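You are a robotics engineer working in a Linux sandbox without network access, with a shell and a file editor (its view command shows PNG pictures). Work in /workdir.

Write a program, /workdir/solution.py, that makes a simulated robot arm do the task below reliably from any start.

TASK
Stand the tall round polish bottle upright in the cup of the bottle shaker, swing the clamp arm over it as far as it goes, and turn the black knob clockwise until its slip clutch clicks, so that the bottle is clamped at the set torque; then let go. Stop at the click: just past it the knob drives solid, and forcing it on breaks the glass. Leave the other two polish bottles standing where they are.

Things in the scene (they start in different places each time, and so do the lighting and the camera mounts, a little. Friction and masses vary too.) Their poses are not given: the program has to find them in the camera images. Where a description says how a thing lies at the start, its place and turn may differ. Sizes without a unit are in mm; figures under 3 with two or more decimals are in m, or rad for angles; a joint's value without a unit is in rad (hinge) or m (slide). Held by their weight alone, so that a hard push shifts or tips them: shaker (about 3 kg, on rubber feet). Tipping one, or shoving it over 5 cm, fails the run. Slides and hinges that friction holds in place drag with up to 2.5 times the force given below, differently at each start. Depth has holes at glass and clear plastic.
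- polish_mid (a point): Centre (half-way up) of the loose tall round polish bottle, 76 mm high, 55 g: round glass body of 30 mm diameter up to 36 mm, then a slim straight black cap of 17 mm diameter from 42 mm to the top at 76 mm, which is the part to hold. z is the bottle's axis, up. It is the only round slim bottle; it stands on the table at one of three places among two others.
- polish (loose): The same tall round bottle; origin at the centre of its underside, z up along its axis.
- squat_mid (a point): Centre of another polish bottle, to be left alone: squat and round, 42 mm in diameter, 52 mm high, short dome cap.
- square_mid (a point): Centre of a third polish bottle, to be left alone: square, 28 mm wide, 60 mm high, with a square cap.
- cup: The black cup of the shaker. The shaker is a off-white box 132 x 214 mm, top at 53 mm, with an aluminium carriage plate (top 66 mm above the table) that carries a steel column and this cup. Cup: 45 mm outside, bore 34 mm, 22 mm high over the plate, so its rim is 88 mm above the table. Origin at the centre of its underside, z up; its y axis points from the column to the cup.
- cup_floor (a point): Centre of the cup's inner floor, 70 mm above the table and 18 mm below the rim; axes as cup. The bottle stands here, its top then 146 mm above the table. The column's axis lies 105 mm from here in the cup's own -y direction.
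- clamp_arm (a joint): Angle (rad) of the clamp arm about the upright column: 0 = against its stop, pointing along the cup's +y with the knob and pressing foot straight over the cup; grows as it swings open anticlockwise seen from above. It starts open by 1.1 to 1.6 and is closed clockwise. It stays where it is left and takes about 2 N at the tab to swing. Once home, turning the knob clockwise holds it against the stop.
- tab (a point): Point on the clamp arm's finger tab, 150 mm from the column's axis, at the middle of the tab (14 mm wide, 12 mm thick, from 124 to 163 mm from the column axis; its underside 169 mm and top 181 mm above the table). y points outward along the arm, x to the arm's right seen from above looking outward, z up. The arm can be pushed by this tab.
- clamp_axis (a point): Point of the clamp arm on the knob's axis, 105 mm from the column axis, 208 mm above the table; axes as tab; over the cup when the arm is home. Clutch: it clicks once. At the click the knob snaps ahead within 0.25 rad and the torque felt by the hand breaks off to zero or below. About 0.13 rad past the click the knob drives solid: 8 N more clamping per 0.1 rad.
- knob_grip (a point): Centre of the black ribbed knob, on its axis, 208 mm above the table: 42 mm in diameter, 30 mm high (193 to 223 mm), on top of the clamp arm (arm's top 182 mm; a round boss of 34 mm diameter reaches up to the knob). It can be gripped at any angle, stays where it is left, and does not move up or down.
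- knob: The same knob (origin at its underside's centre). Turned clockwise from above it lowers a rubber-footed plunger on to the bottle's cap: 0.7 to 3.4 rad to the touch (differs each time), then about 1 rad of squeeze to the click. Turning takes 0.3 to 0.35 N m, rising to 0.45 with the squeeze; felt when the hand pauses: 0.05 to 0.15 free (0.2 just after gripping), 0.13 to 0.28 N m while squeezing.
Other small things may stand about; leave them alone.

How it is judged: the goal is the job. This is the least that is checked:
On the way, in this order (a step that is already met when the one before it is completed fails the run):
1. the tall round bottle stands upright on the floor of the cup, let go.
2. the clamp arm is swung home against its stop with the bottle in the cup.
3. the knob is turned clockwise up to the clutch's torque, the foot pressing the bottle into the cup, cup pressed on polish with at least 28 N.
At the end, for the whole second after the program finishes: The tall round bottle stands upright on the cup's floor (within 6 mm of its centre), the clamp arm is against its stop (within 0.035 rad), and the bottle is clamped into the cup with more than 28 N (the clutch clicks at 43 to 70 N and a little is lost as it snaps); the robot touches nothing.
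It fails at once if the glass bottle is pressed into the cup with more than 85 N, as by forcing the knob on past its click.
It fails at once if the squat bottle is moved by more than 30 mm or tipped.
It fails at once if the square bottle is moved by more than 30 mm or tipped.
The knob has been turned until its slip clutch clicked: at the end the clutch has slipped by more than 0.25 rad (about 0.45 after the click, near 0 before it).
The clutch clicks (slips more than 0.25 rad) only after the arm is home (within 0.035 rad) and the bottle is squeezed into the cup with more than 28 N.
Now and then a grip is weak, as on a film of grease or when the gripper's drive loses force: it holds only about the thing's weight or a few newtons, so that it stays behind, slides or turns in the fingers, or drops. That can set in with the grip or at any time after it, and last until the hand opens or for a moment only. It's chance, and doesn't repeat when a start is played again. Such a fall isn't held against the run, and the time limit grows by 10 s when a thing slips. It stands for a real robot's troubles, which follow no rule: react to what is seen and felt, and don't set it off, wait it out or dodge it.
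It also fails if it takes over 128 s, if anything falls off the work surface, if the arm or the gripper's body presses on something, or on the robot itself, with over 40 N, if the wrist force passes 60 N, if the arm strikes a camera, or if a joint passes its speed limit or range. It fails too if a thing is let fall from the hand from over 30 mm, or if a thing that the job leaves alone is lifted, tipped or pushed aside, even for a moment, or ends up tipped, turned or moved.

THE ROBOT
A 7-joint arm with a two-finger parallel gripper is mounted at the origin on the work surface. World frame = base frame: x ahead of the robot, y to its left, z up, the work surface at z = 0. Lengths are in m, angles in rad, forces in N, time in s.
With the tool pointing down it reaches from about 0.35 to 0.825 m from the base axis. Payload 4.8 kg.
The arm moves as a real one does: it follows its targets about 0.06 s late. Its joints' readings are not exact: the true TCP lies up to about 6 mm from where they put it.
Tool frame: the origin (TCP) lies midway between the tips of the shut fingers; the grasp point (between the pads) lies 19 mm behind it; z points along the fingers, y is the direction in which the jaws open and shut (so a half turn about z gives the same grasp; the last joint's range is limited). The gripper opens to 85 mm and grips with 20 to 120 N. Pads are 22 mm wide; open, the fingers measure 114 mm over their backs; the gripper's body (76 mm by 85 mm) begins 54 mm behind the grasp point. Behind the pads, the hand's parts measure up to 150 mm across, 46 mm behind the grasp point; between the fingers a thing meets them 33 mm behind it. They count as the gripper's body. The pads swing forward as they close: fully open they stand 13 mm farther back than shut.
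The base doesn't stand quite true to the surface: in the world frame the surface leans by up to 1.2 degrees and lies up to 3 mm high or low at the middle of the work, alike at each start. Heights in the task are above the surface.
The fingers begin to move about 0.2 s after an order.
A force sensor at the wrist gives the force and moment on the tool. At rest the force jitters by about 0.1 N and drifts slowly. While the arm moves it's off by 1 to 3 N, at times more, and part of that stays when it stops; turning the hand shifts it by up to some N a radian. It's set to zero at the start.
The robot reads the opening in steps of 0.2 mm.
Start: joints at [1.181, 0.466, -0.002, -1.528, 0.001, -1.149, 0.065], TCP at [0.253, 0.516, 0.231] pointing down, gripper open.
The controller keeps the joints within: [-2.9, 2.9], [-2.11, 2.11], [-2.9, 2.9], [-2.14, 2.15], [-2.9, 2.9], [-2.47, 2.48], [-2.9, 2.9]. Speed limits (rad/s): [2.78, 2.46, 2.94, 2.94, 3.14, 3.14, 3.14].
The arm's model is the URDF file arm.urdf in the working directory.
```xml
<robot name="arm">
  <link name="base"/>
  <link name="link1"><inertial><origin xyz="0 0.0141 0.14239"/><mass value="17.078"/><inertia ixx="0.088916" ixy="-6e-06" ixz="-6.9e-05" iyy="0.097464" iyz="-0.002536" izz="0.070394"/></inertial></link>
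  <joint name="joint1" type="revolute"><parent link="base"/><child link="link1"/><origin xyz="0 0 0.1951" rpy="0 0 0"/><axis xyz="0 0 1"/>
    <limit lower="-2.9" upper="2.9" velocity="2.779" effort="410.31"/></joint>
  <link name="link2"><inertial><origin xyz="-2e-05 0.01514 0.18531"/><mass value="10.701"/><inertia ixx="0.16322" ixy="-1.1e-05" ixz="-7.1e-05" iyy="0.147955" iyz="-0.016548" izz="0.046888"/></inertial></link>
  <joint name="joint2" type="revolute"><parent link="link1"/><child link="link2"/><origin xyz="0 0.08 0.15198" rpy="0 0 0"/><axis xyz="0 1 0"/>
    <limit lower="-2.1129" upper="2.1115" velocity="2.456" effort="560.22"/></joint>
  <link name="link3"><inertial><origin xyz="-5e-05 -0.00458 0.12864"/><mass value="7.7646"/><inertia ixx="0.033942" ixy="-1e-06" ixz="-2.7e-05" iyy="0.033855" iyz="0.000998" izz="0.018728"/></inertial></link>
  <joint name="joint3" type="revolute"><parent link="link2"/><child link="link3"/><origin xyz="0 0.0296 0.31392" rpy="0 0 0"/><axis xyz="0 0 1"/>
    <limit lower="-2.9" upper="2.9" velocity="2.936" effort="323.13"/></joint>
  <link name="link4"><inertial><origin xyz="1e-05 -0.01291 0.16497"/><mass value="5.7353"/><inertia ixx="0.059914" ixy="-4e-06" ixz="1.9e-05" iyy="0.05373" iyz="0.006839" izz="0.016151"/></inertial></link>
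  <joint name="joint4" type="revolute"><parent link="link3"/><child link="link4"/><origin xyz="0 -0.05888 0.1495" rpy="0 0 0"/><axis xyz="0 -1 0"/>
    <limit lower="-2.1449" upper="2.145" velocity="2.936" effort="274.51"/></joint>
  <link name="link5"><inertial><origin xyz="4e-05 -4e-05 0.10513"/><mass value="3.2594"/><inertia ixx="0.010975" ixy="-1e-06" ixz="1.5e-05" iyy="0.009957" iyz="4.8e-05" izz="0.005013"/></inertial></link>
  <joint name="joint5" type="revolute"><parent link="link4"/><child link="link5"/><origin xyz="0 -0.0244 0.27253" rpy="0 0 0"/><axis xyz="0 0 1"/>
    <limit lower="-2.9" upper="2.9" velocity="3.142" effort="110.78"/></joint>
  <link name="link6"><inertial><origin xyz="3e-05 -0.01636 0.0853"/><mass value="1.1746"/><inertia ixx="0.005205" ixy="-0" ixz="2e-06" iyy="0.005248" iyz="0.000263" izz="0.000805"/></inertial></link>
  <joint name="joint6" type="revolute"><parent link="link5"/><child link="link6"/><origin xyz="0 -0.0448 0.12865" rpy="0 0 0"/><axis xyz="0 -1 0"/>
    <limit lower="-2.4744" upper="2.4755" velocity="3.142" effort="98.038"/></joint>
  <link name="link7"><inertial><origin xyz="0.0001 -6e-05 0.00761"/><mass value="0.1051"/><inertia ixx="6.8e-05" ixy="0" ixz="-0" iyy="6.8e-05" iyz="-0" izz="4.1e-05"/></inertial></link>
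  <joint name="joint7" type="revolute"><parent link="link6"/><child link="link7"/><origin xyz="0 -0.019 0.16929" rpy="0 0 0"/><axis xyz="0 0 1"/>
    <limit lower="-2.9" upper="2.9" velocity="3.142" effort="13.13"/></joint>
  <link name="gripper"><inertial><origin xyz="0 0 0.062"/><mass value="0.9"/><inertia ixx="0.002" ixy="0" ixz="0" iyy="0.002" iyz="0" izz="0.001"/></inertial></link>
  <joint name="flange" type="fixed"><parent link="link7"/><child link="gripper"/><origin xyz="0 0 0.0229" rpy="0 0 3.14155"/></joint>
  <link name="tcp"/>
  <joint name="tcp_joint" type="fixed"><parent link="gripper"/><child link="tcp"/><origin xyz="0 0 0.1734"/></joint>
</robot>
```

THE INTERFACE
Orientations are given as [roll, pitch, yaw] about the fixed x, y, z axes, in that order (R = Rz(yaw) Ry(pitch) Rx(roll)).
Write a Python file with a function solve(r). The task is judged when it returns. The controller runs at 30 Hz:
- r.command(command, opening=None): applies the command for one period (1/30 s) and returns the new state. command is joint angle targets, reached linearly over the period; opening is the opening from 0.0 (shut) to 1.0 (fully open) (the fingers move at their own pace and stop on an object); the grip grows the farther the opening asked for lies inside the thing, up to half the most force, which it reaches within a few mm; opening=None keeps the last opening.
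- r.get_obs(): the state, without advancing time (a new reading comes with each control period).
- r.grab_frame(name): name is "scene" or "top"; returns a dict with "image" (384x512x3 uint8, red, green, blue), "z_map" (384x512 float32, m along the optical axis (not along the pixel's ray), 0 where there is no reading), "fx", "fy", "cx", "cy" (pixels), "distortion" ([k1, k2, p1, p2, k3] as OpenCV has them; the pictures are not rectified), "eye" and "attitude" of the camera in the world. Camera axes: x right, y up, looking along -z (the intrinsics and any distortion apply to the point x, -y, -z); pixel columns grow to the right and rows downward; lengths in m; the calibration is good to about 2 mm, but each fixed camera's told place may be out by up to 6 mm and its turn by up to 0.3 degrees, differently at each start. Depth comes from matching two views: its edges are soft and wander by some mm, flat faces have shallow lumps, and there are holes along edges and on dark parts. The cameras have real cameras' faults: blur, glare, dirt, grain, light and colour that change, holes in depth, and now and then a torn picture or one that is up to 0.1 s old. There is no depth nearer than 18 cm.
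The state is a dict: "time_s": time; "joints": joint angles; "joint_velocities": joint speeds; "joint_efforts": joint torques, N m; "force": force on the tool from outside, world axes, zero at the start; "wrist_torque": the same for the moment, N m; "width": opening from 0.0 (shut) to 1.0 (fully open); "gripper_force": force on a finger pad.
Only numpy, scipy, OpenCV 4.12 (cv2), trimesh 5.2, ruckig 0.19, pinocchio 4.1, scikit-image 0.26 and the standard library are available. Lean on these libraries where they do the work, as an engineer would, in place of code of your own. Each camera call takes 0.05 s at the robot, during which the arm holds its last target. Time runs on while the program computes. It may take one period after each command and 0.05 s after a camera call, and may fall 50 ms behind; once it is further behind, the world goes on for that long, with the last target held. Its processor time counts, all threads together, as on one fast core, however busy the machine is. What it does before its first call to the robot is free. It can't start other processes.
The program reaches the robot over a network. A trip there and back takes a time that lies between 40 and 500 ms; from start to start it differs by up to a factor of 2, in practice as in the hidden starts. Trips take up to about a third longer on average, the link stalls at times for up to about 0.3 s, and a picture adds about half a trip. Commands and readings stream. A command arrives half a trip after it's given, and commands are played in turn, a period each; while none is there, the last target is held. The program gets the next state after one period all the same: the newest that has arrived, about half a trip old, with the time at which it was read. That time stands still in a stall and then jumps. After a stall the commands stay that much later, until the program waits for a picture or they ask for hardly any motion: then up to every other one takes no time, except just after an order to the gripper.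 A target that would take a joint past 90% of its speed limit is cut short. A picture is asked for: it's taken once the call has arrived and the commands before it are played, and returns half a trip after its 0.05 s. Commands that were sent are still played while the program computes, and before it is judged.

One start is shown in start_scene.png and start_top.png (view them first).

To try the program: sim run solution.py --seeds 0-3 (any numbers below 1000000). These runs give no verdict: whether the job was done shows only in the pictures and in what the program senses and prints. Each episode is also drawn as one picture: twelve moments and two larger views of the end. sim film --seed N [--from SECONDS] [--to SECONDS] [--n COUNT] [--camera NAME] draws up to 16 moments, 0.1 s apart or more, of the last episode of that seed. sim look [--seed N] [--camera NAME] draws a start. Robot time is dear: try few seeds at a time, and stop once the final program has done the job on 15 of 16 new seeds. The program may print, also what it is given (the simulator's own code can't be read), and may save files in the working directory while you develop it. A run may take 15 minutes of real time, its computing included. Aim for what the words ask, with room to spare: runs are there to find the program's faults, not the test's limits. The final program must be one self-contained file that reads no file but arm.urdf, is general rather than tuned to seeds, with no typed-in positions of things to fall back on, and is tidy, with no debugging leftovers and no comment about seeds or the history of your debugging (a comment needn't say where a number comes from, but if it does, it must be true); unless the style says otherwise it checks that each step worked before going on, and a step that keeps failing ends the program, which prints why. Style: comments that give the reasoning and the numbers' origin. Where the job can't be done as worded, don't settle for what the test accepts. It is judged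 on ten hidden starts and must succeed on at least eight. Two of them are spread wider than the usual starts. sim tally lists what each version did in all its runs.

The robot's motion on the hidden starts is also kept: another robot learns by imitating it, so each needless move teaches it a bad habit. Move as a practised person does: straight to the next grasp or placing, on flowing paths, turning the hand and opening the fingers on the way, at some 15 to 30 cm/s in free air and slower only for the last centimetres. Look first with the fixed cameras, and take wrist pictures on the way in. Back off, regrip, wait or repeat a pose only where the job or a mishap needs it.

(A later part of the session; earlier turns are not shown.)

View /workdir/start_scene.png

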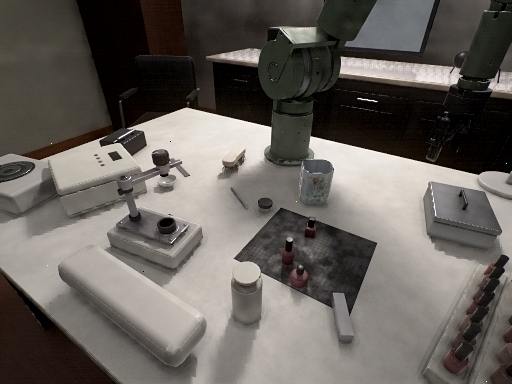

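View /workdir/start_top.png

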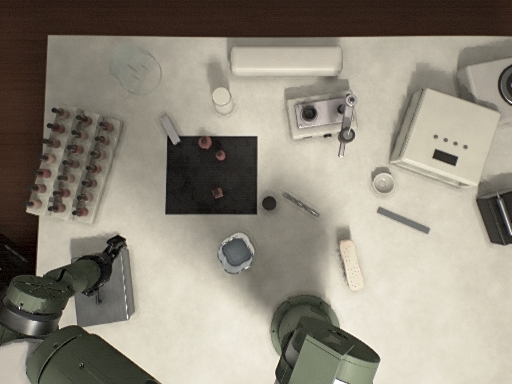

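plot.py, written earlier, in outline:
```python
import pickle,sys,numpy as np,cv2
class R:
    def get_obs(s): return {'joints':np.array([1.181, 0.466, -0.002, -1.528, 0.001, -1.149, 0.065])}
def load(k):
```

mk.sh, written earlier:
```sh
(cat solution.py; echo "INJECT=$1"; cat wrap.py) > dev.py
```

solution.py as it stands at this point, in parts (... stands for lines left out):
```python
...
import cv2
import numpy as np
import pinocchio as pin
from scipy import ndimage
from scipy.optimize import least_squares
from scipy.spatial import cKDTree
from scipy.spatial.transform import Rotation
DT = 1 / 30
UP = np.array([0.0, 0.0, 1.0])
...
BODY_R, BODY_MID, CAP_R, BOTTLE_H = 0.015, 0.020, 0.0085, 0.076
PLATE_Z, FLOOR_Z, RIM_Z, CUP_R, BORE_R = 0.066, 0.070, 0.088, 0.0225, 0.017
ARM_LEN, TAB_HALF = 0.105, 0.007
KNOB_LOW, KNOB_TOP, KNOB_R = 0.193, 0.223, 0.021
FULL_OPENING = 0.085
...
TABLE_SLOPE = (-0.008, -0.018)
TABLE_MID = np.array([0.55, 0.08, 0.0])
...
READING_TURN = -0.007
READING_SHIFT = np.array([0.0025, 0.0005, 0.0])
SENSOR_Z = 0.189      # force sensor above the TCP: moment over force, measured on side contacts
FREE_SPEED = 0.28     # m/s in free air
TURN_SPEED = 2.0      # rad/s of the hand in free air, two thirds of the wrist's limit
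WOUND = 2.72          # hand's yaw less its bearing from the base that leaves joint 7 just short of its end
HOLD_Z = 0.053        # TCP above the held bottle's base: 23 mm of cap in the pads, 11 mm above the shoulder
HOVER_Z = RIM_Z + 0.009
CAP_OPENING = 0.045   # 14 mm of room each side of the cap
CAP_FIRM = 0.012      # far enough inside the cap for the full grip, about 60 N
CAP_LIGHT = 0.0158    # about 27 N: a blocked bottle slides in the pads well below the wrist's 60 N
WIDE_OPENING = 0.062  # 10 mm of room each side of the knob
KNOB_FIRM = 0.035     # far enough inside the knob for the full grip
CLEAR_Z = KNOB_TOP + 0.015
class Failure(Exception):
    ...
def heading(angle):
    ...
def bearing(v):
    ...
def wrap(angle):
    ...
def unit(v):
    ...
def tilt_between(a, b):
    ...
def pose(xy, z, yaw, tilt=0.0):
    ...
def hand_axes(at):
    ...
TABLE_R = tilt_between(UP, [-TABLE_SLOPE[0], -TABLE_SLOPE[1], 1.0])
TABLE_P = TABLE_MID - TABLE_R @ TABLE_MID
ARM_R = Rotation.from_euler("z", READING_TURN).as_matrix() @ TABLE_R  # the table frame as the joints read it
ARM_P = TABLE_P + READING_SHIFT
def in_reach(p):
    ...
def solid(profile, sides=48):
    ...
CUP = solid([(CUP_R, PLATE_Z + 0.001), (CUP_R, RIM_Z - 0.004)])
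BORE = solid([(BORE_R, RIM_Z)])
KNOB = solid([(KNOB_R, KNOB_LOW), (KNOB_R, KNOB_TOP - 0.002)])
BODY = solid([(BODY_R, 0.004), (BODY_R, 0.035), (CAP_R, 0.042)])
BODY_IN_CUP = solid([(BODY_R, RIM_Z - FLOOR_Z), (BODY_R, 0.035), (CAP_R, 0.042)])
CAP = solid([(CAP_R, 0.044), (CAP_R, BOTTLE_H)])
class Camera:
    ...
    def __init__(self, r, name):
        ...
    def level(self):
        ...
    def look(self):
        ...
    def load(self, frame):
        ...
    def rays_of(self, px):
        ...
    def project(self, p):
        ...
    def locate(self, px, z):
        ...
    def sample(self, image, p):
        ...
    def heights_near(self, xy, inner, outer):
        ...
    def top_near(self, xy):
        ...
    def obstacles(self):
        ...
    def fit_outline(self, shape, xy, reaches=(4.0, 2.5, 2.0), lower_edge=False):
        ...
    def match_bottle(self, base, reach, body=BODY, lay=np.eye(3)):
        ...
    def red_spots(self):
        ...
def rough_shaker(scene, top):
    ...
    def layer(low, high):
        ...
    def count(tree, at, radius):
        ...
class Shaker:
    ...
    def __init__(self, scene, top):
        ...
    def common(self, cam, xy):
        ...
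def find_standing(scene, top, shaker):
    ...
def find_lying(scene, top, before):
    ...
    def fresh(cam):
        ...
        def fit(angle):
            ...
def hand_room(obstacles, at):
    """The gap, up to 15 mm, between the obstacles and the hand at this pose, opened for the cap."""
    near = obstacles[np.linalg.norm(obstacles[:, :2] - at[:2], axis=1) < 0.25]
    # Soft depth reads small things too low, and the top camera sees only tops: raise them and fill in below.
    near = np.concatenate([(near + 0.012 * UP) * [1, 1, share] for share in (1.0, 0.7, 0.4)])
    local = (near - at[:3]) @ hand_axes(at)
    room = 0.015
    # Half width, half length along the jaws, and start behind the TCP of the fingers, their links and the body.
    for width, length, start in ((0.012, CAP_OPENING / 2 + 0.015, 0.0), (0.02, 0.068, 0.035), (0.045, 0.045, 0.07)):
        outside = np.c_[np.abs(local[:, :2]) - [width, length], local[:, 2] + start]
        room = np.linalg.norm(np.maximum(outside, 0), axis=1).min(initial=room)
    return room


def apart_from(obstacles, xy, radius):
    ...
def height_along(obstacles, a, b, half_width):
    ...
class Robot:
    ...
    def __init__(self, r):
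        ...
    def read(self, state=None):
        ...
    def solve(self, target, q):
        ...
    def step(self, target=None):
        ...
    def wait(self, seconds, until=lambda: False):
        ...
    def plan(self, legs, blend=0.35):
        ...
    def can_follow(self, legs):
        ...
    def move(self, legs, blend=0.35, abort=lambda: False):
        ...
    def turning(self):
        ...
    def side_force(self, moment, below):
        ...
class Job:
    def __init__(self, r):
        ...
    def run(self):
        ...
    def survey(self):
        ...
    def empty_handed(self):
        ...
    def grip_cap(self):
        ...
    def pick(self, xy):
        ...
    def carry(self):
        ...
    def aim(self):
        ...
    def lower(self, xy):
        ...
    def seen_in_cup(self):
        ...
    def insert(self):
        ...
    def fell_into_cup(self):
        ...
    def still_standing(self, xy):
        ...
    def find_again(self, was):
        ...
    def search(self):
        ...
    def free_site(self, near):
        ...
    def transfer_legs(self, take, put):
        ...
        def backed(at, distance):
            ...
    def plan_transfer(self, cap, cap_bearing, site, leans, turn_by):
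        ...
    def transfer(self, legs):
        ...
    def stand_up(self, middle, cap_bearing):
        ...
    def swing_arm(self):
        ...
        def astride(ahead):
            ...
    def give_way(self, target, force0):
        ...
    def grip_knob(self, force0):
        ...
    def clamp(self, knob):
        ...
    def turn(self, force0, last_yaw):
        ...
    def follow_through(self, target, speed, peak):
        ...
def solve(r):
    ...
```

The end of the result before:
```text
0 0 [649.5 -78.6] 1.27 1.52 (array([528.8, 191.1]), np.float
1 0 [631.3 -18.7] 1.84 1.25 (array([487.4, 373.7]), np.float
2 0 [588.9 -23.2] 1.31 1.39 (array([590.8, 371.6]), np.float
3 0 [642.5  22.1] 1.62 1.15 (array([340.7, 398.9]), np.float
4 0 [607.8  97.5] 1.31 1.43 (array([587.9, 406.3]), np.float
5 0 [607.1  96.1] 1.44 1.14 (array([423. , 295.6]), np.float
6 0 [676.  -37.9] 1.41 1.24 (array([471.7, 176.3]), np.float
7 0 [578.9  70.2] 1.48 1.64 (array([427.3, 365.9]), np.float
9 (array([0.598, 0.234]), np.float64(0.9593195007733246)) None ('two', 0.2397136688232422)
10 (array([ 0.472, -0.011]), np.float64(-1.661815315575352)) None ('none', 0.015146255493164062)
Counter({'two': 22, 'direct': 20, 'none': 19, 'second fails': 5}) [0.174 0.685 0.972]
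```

```bash
cd /workdir; python - <<'E'
exec(open('/workdir/ed.py').read())
rep('''    for width, length, start in ((0.012, CAP_OPENING / 2 + 0.015, 0.0), (0.02, 0.068, 0.035), (0.045, 0.045, 0.07)):
''','''    for width, length, start in ((0.012, CAP_OPENING / 2 + 0.015, 0.0), (0.02, 0.053, 0.038), (0.02, 0.068, 0.052),
                                 (0.04, 0.045, 0.07)):
''')
save()
E
python mc.py; sh mk.sh 17; sim run dev.py --seeds 11-13
```

```text
9 (array([0.598, 0.234]), np.float64(0.9593195007733246)) None ('two', 0.2506864070892334)
10 (array([ 0.472, -0.011]), np.float64(-1.661815315575352)) None ('two', 0.24594998359680176)
Counter({'two': 22, 'direct': 22, 'none': 16, 'second fails': 6}) [0.177 0.627 0.914]
seed 11: ran (59.38 s, 0.18 s of it while the program computed)
  peaks (forces smoothed over 0.04 s; joint_speed as a share of its limit): {'wrist_N': 40.07, 'joint_speed': 0.8}
  printed:
    survey 0.0 [0.4135 0.1704] pose [244.8 512.9 236. ] hold 0.0 w 85.0 0.0
     cup [ 0.6426 -0.0782] [-0.0023  0.0028] 1.29 1.17
    carry 4.8 False pose [542.4  28.7 157.4] hold 52.4 w 12.0 0.0
    still_standing 5.1 None pose [602.2 -34.  158.9] hold 52.4 w 12.0 0.0
    still_standing 21.8 None pose [565.4 178.6 144.4] hold 52.4 w 45.1 0.0
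    stand_up 21.8 None pose [565.4 178.6 144.4] hold 52.4 w 45.1 0.0
    find_again 24.1 [0.5609 0.1831] pose [305.  447.4 235.4] hold 52.4 w 45.1 0.0
    aim 29.6 [ 0.6392 -0.0858] pose [641.7 -77.9 147.9] hold 52.2 w 14.6 58.5
    lower 30.3 (array([ 0.5417,  2.9966, 14.746 ]), array([ 0.7584, -0.2083,  0.0066])) pose [643.3 -85.  146.5] hold 52.2 w 16.0 24.0
    seen_in_cup 30.3 False pose [643.  -85.3 146.3] hold 52.2 w 16.0 25.4
    lower 32.8 (array([-1.2042,  1.2476, 11.4696]), array([ 0.2571,  0.1929, -0.0125])) pose [640.6 -86.  146.6] hold 58.5 w 16.0 23.3
    seen_in_cup 32.9 False pose [640.8 -86.  146.5] hold 58.5 w 16.0 23.5
    lower 35.5 (array([-0.4489,  0.8307,  4.232 ]), array([ 0.1015,  0.0499, -0.003 ])) pose [638.1 -83.9 146.7] hold 58.6 w 16.0 22.7
    seen_in_cup 35.5 False pose [638.2 -84.  146.6] hold 58.6 w 16.0 23.2
    lower 38.2 (array([0.641 , 1.5569, 5.6139]), array([ 0.124 , -0.0301, -0.0166])) pose [637.  -80.4 146.4] hold 58.7 w 16.0 23.0
    seen_in_cup 38.2 False pose [637.1 -80.3 146.3] hold 58.7 w 16.0 23.2
    lower 40.9 (array([-0.1376, -0.2781,  7.4921]), array([-0.053 , -0.1371, -0.0099])) pose [638.6 -78.  146.3] hold 58.4 w 16.0 23.0
    seen_in_cup 40.9 False pose [638.8 -78.  146.1] hold 58.4 w 16.0 23.4
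    lower 43.6 (array([1.0175, 1.4005, 4.1457]), array([ 0.0854, -0.0625, -0.0107])) pose [635.7 -78.8 146.5] hold 58.3 w 16.0 22.7
    seen_in_cup 43.6 False pose [636.1 -78.8 146.2] hold 58.3 w 16.0 23.4
    lower 46.3 (array([ 0.7461, -0.2288,  5.6986]), array([-0.1049, -0.0099,  0.0054])) pose [637.6 -75.7 146.2] hold 58.5 w 16.0 22.9
    seen_in_cup 46.3 False pose [637.8 -75.7 146.1] hold 58.5 w 16.0 23.4
    Stopped: the bottle does not go into the cup.
    log 11
seed 12: ran (62.85 s, 0.11 s of it while the program computed)
  peaks (forces smoothed over 0.04 s; joint_speed as a share of its limit): {'wrist_N': 42.58, 'joint_speed': 0.66}
  printed:
    survey 0.0 [0.5651 0.3708] pose [244.8 512.9 236. ] hold 0.0 w 85.0 0.0
     cup [ 0.5842 -0.0012] [-0.0025  0.0011] 1.37 1.28
    carry 4.6 False pose [575.9 164.9 157.5] hold 50.1 w 12.0 0.0
    still_standing 4.9 None pose [579.4 110.1 158.9] hold 50.1 w 12.0 0.0
    still_standing 30.1 None pose [600.2 181.2 147.2] hold 50.1 w 45.1 0.0
    stand_up 30.1 None pose [600.2 181.2 147.2] hold 50.1 w 45.1 0.0
    find_again 32.4 [0.5877 0.1901] pose [283.3 475.4 235.9] hold 50.1 w 45.1 0.0
    aim 37.6 [ 0.5835 -0.0029] pose [583.9  -0.9 148.5] hold 52.1 w 15.0 58.5
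    lower 40.2 (array([ 0.3845,  0.6042, 12.288 ]), array([0.1938, 0.0069, 0.0315])) pose [583.9  -2.7 122.4] hold 52.1 w 16.0 28.3
    swing_arm 46.6 [ 0.5876 -0.0045] pose [620.9  39.7 163. ] hold 52.1 w 62.0 2.2
    follow_through 55.1 clicked pose [587.9  -4.8 194.6] hold 52.1 w 39.5 60.3
    turn 55.1 True pose [587.9  -4.8 194.6] hold 52.1 w 39.5 60.3
    Done: the bottle is clamped and the clutch has clicked.
    log 12
seed 13: ran (55.13 s, 0.07 s of it while the program computed)
  peaks (forces smoothed over 0.04 s; joint_speed as a share of its limit): {'wrist_N': 28.63, 'joint_speed': 0.74}
  printed:
    survey 0.0 [0.5472 0.3688] pose [244.8 512.9 236. ] hold 0.0 w 85.0 0.0
     cup [ 0.6631 -0.0767] [0.0059 0.0021] 1.42 1.15
    carry 4.6 False pose [596.4 178.3 155.7] hold 51.6 w 12.0 0.0
    still_standing 4.9 None pose [613.5 106.1 155.9] hold 51.6 w 12.0 0.0
    still_standing 20.2 None pose [595.9 198.3 130.9] hold 51.6 w 45.1 0.0
    stand_up 20.2 None pose [595.9 198.3 130.9] hold 51.6 w 45.1 0.0
    find_again 22.5 [0.5874 0.1849] pose [294.1 461.6 236.8] hold 51.6 w 45.1 0.0
    carry 27.0 False pose [596.9 154.7 158.4] hold 52.0 w 12.0 0.0
    still_standing 27.3 [0.5813 0.1801] pose [615.1  79.5 156.6] hold 52.0 w 12.0 0.0
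    find_again 27.3 [0.5813 0.1801] pose [615.1  79.5 156.6] hold 52.0 w 12.0 0.0
    aim 31.5 [ 0.6629 -0.0767] pose [661.9 -75.6 149.6] hold 53.0 w 15.0 58.5
    lower 34.1 (array([-0.91  ,  2.0953, 12.4605]), array([0.5308, 0.2524, 0.0125])) pose [663.  -76.7 123.6] hold 53.0 w 16.0 27.4
    swing_arm 40.1 [ 0.6653 -0.0781] pose [696.4 -33.4 162.9] hold 53.0 w 62.0 2.6
    follow_through 45.5 clicked pose [665.3 -77.9 194. ] hold 53.0 w 39.5 61.1
    turn 45.5 True pose [665.3 -77.9 194. ] hold 53.0 w 39.5 61.1
    Done: the bottle is clamped and the clutch has clicked.
    log 13
seed 11 drawn, picture: /workdir/pics/film_23_11.png
seed 12 drawn, picture: /workdir/pics/film_23_12.png
seed 13 drawn, picture: /workdir/pics/film_23_13.png
3 run
```

```bash
cd /workdir; sim film --seed 11 --from 13 --to 29 --n 16; python - <<'E'
from plot import *
d=load(11)
print([(m,round(i/30,1)) for m,i in d['marks']])
fr=[(f,i) for n,f,i in d['fr'] if n=='scene' and i>28*30]
cv2.imwrite('a.png',np.hstack([cv2.resize(f['image'][150:230,125:185,::-1],None,fx=6,fy=6,interpolation=cv2.INTER_CUBIC) for f,i in fr[:5]]))
E
python plot.py 11 26 33; ls -t pics | head -2
```

View /workdir/a.png

View /workdir/v.png

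```text
picture: /workdir/pics/part_0_11.png
[('survey', 0.0), ('pick', 0.0), ('carry', 3.1), ('find_again', 4.8), ('still_standing', 5.1), ('stand_up', 8.1), ('still_standing', 21.8), ('pick', 24.1), ('carry', 27.5), ('aim', 29.4), ('lower', 29.6), ('seen_in_cup', 30.3), ('lower', 31.2), ('seen_in_cup', 32.9), ('lower', 33.8), ('seen_in_cup', 35.5), ('lower', 36.4), ('seen_in_cup', 38.2), ('lower', 39.2), ('seen_in_cup', 40.9), ('lower', 41.9), ('seen_in_cup', 43.6), ('lower', 44.7), ('seen_in_cup', 46.3)]
part_0_11.png
film_23_13.png
```

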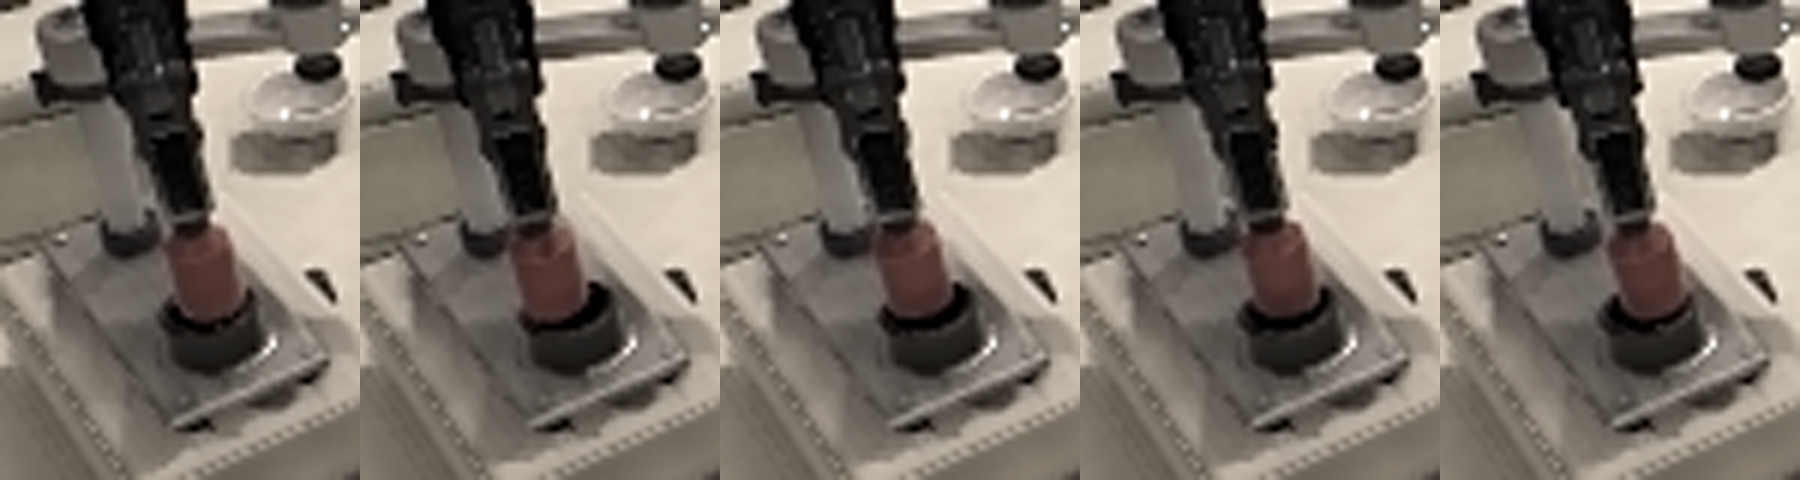

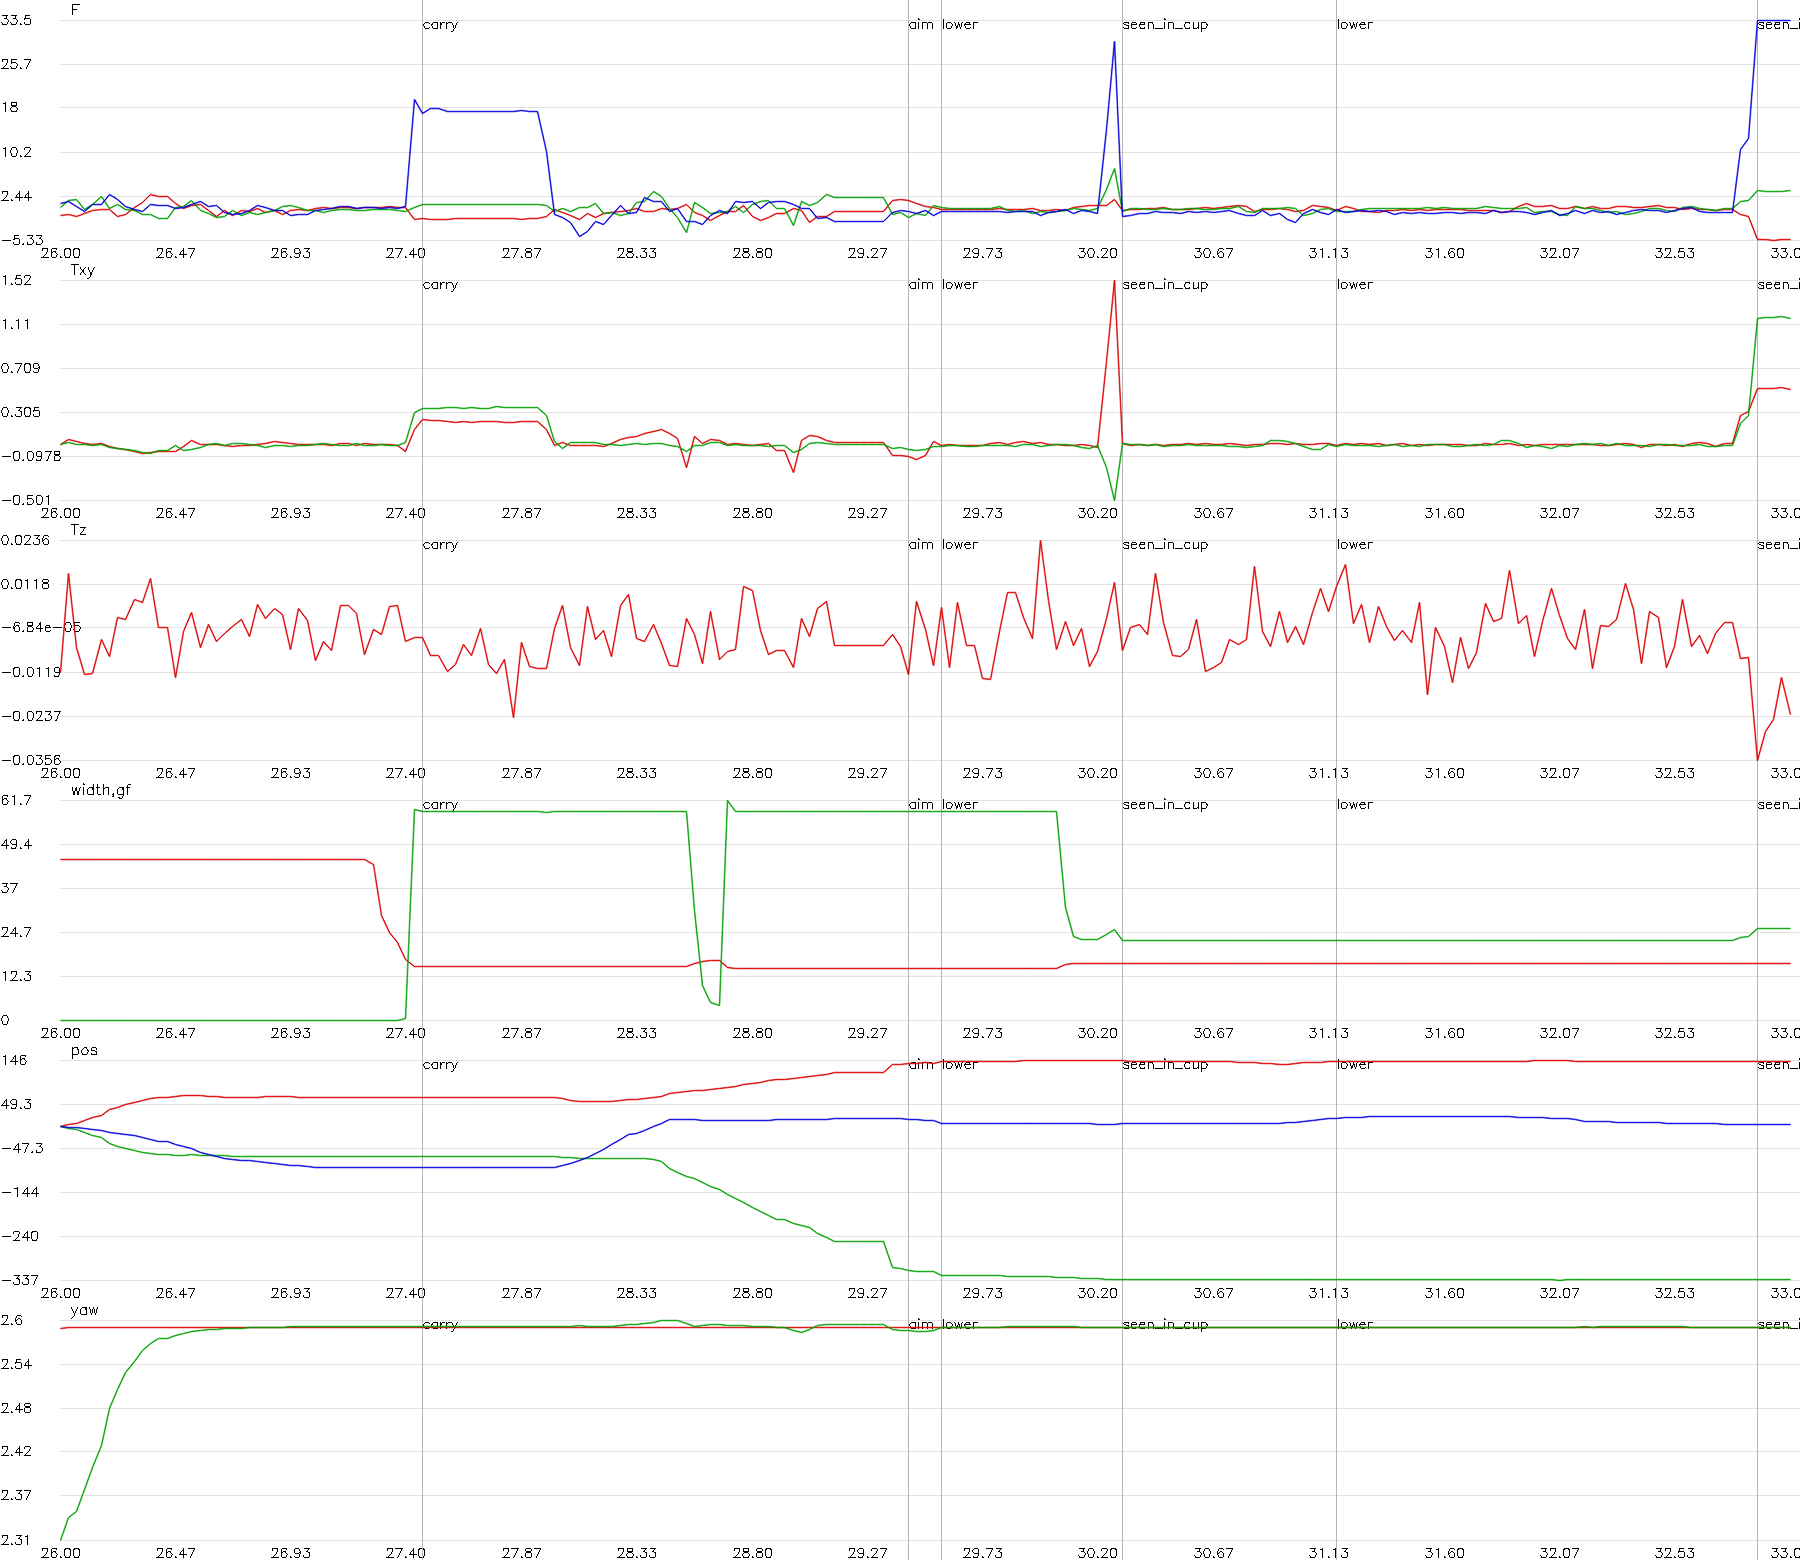

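```bash
cd /workdir; cat > t12.py <<'E'
from plot import *
import solution as S, mc
np.set_printoptions(precision=1,suppress=True,linewidth=200)
for k in(11,8):
    d=load(k);J,r,fr=mc.job(k);sc=J.scene;cup=J.shaker.cup_seen['scene'];lows=[i for m,i in d['marks'] if m=='lower']
    for m,i in d['marks']:
        if m!='seen_in_cup' or i<lows[0]: continue
        f=[f for n,f,j in fr if j==i][0];sc.load(f);z=.088;i0=max(l for l in lows if l<i)
        xy,q=sc.match_bottle(np.r_[cup,z],6);e,fit=sc.fit_outline(S.solid([(.015,z),(.015,z+.03)]),xy,(2.5,1.5),True)
        i=min(i,len(d['t'])-1);o=[]
        for j in(i-2,i):
            F=d['F'][j]-d['F'][i0];M=d['T'][j]-d['T'][i0];ab=M[:2]-.247*np.array([F[1],-F[0]]);o.append(np.r_[np.array([-ab[1],ab[0]])/F[2]*1e3,F[2]])
        print(k,round(q,2),round(fit,2),'centre',(d['pose'][i,:2]+cup-e)*1e3,'offset',(e-cup)*1e3,'contact',*o)
E
python t12.py
```

```text
11 0.98 1.0 centre [642.5 -83.6] offset [ 1.8 -6.9] contact [ 2.9  0.4 14.5] [ -48.6 -198.3   -0.9]
11 0.98 1.0 centre [645.4 -83. ] offset [-1.5 -7. ] contact [ -6.  -14.   10.5] [  2.6 -11.4  33.4]
11 0.98 1.0 centre [645.2 -83.7] offset [-3.6 -4.3] contact [ 27.6 -13.7   3.7] [ 1.6 -7.3 30.3]
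11 0.98 1.0 centre [645.4 -82.5] offset [-4.8 -2. ] contact [-40.6  -8.    6.8] [-17.4  -5.   26.1]
11 0.98 0.88 centre [645.6 -83. ] offset [-3.4  1. ] contact [18.3 22.2  8.2] [-2.6  9.4 26.2]
11 0.98 0.88 centre [645.5 -82.4] offset [-6.  -0.4] contact [-30.4 -70.6   3.7] [-12.9  -8.1  23.9]
11 0.98 0.75 centre [645.5 -82.7] offset [-4.5  2.9] contact [-33.1  14.1   4.7] [-9.8 13.  23.4]
8 0.98 1.0 centre [679.4 -40.1] offset [-1.3 -1.9] contact [ -6.6 -22.5   4.7] [ -0.3 -18.6  10.8]
8 0.97 1.0 centre [678.9 -40. ] offset [-1.3 -2. ] contact [ -3.1 -35.    4.8] [ -1.5 -19.8  14.3]
8 0.97 0.93 centre [676.6 -41.8] offset [ 0.  -0.1] contact [ 17.8 -15.3  11.4] [ -0.5 -16.  -14.7]
```

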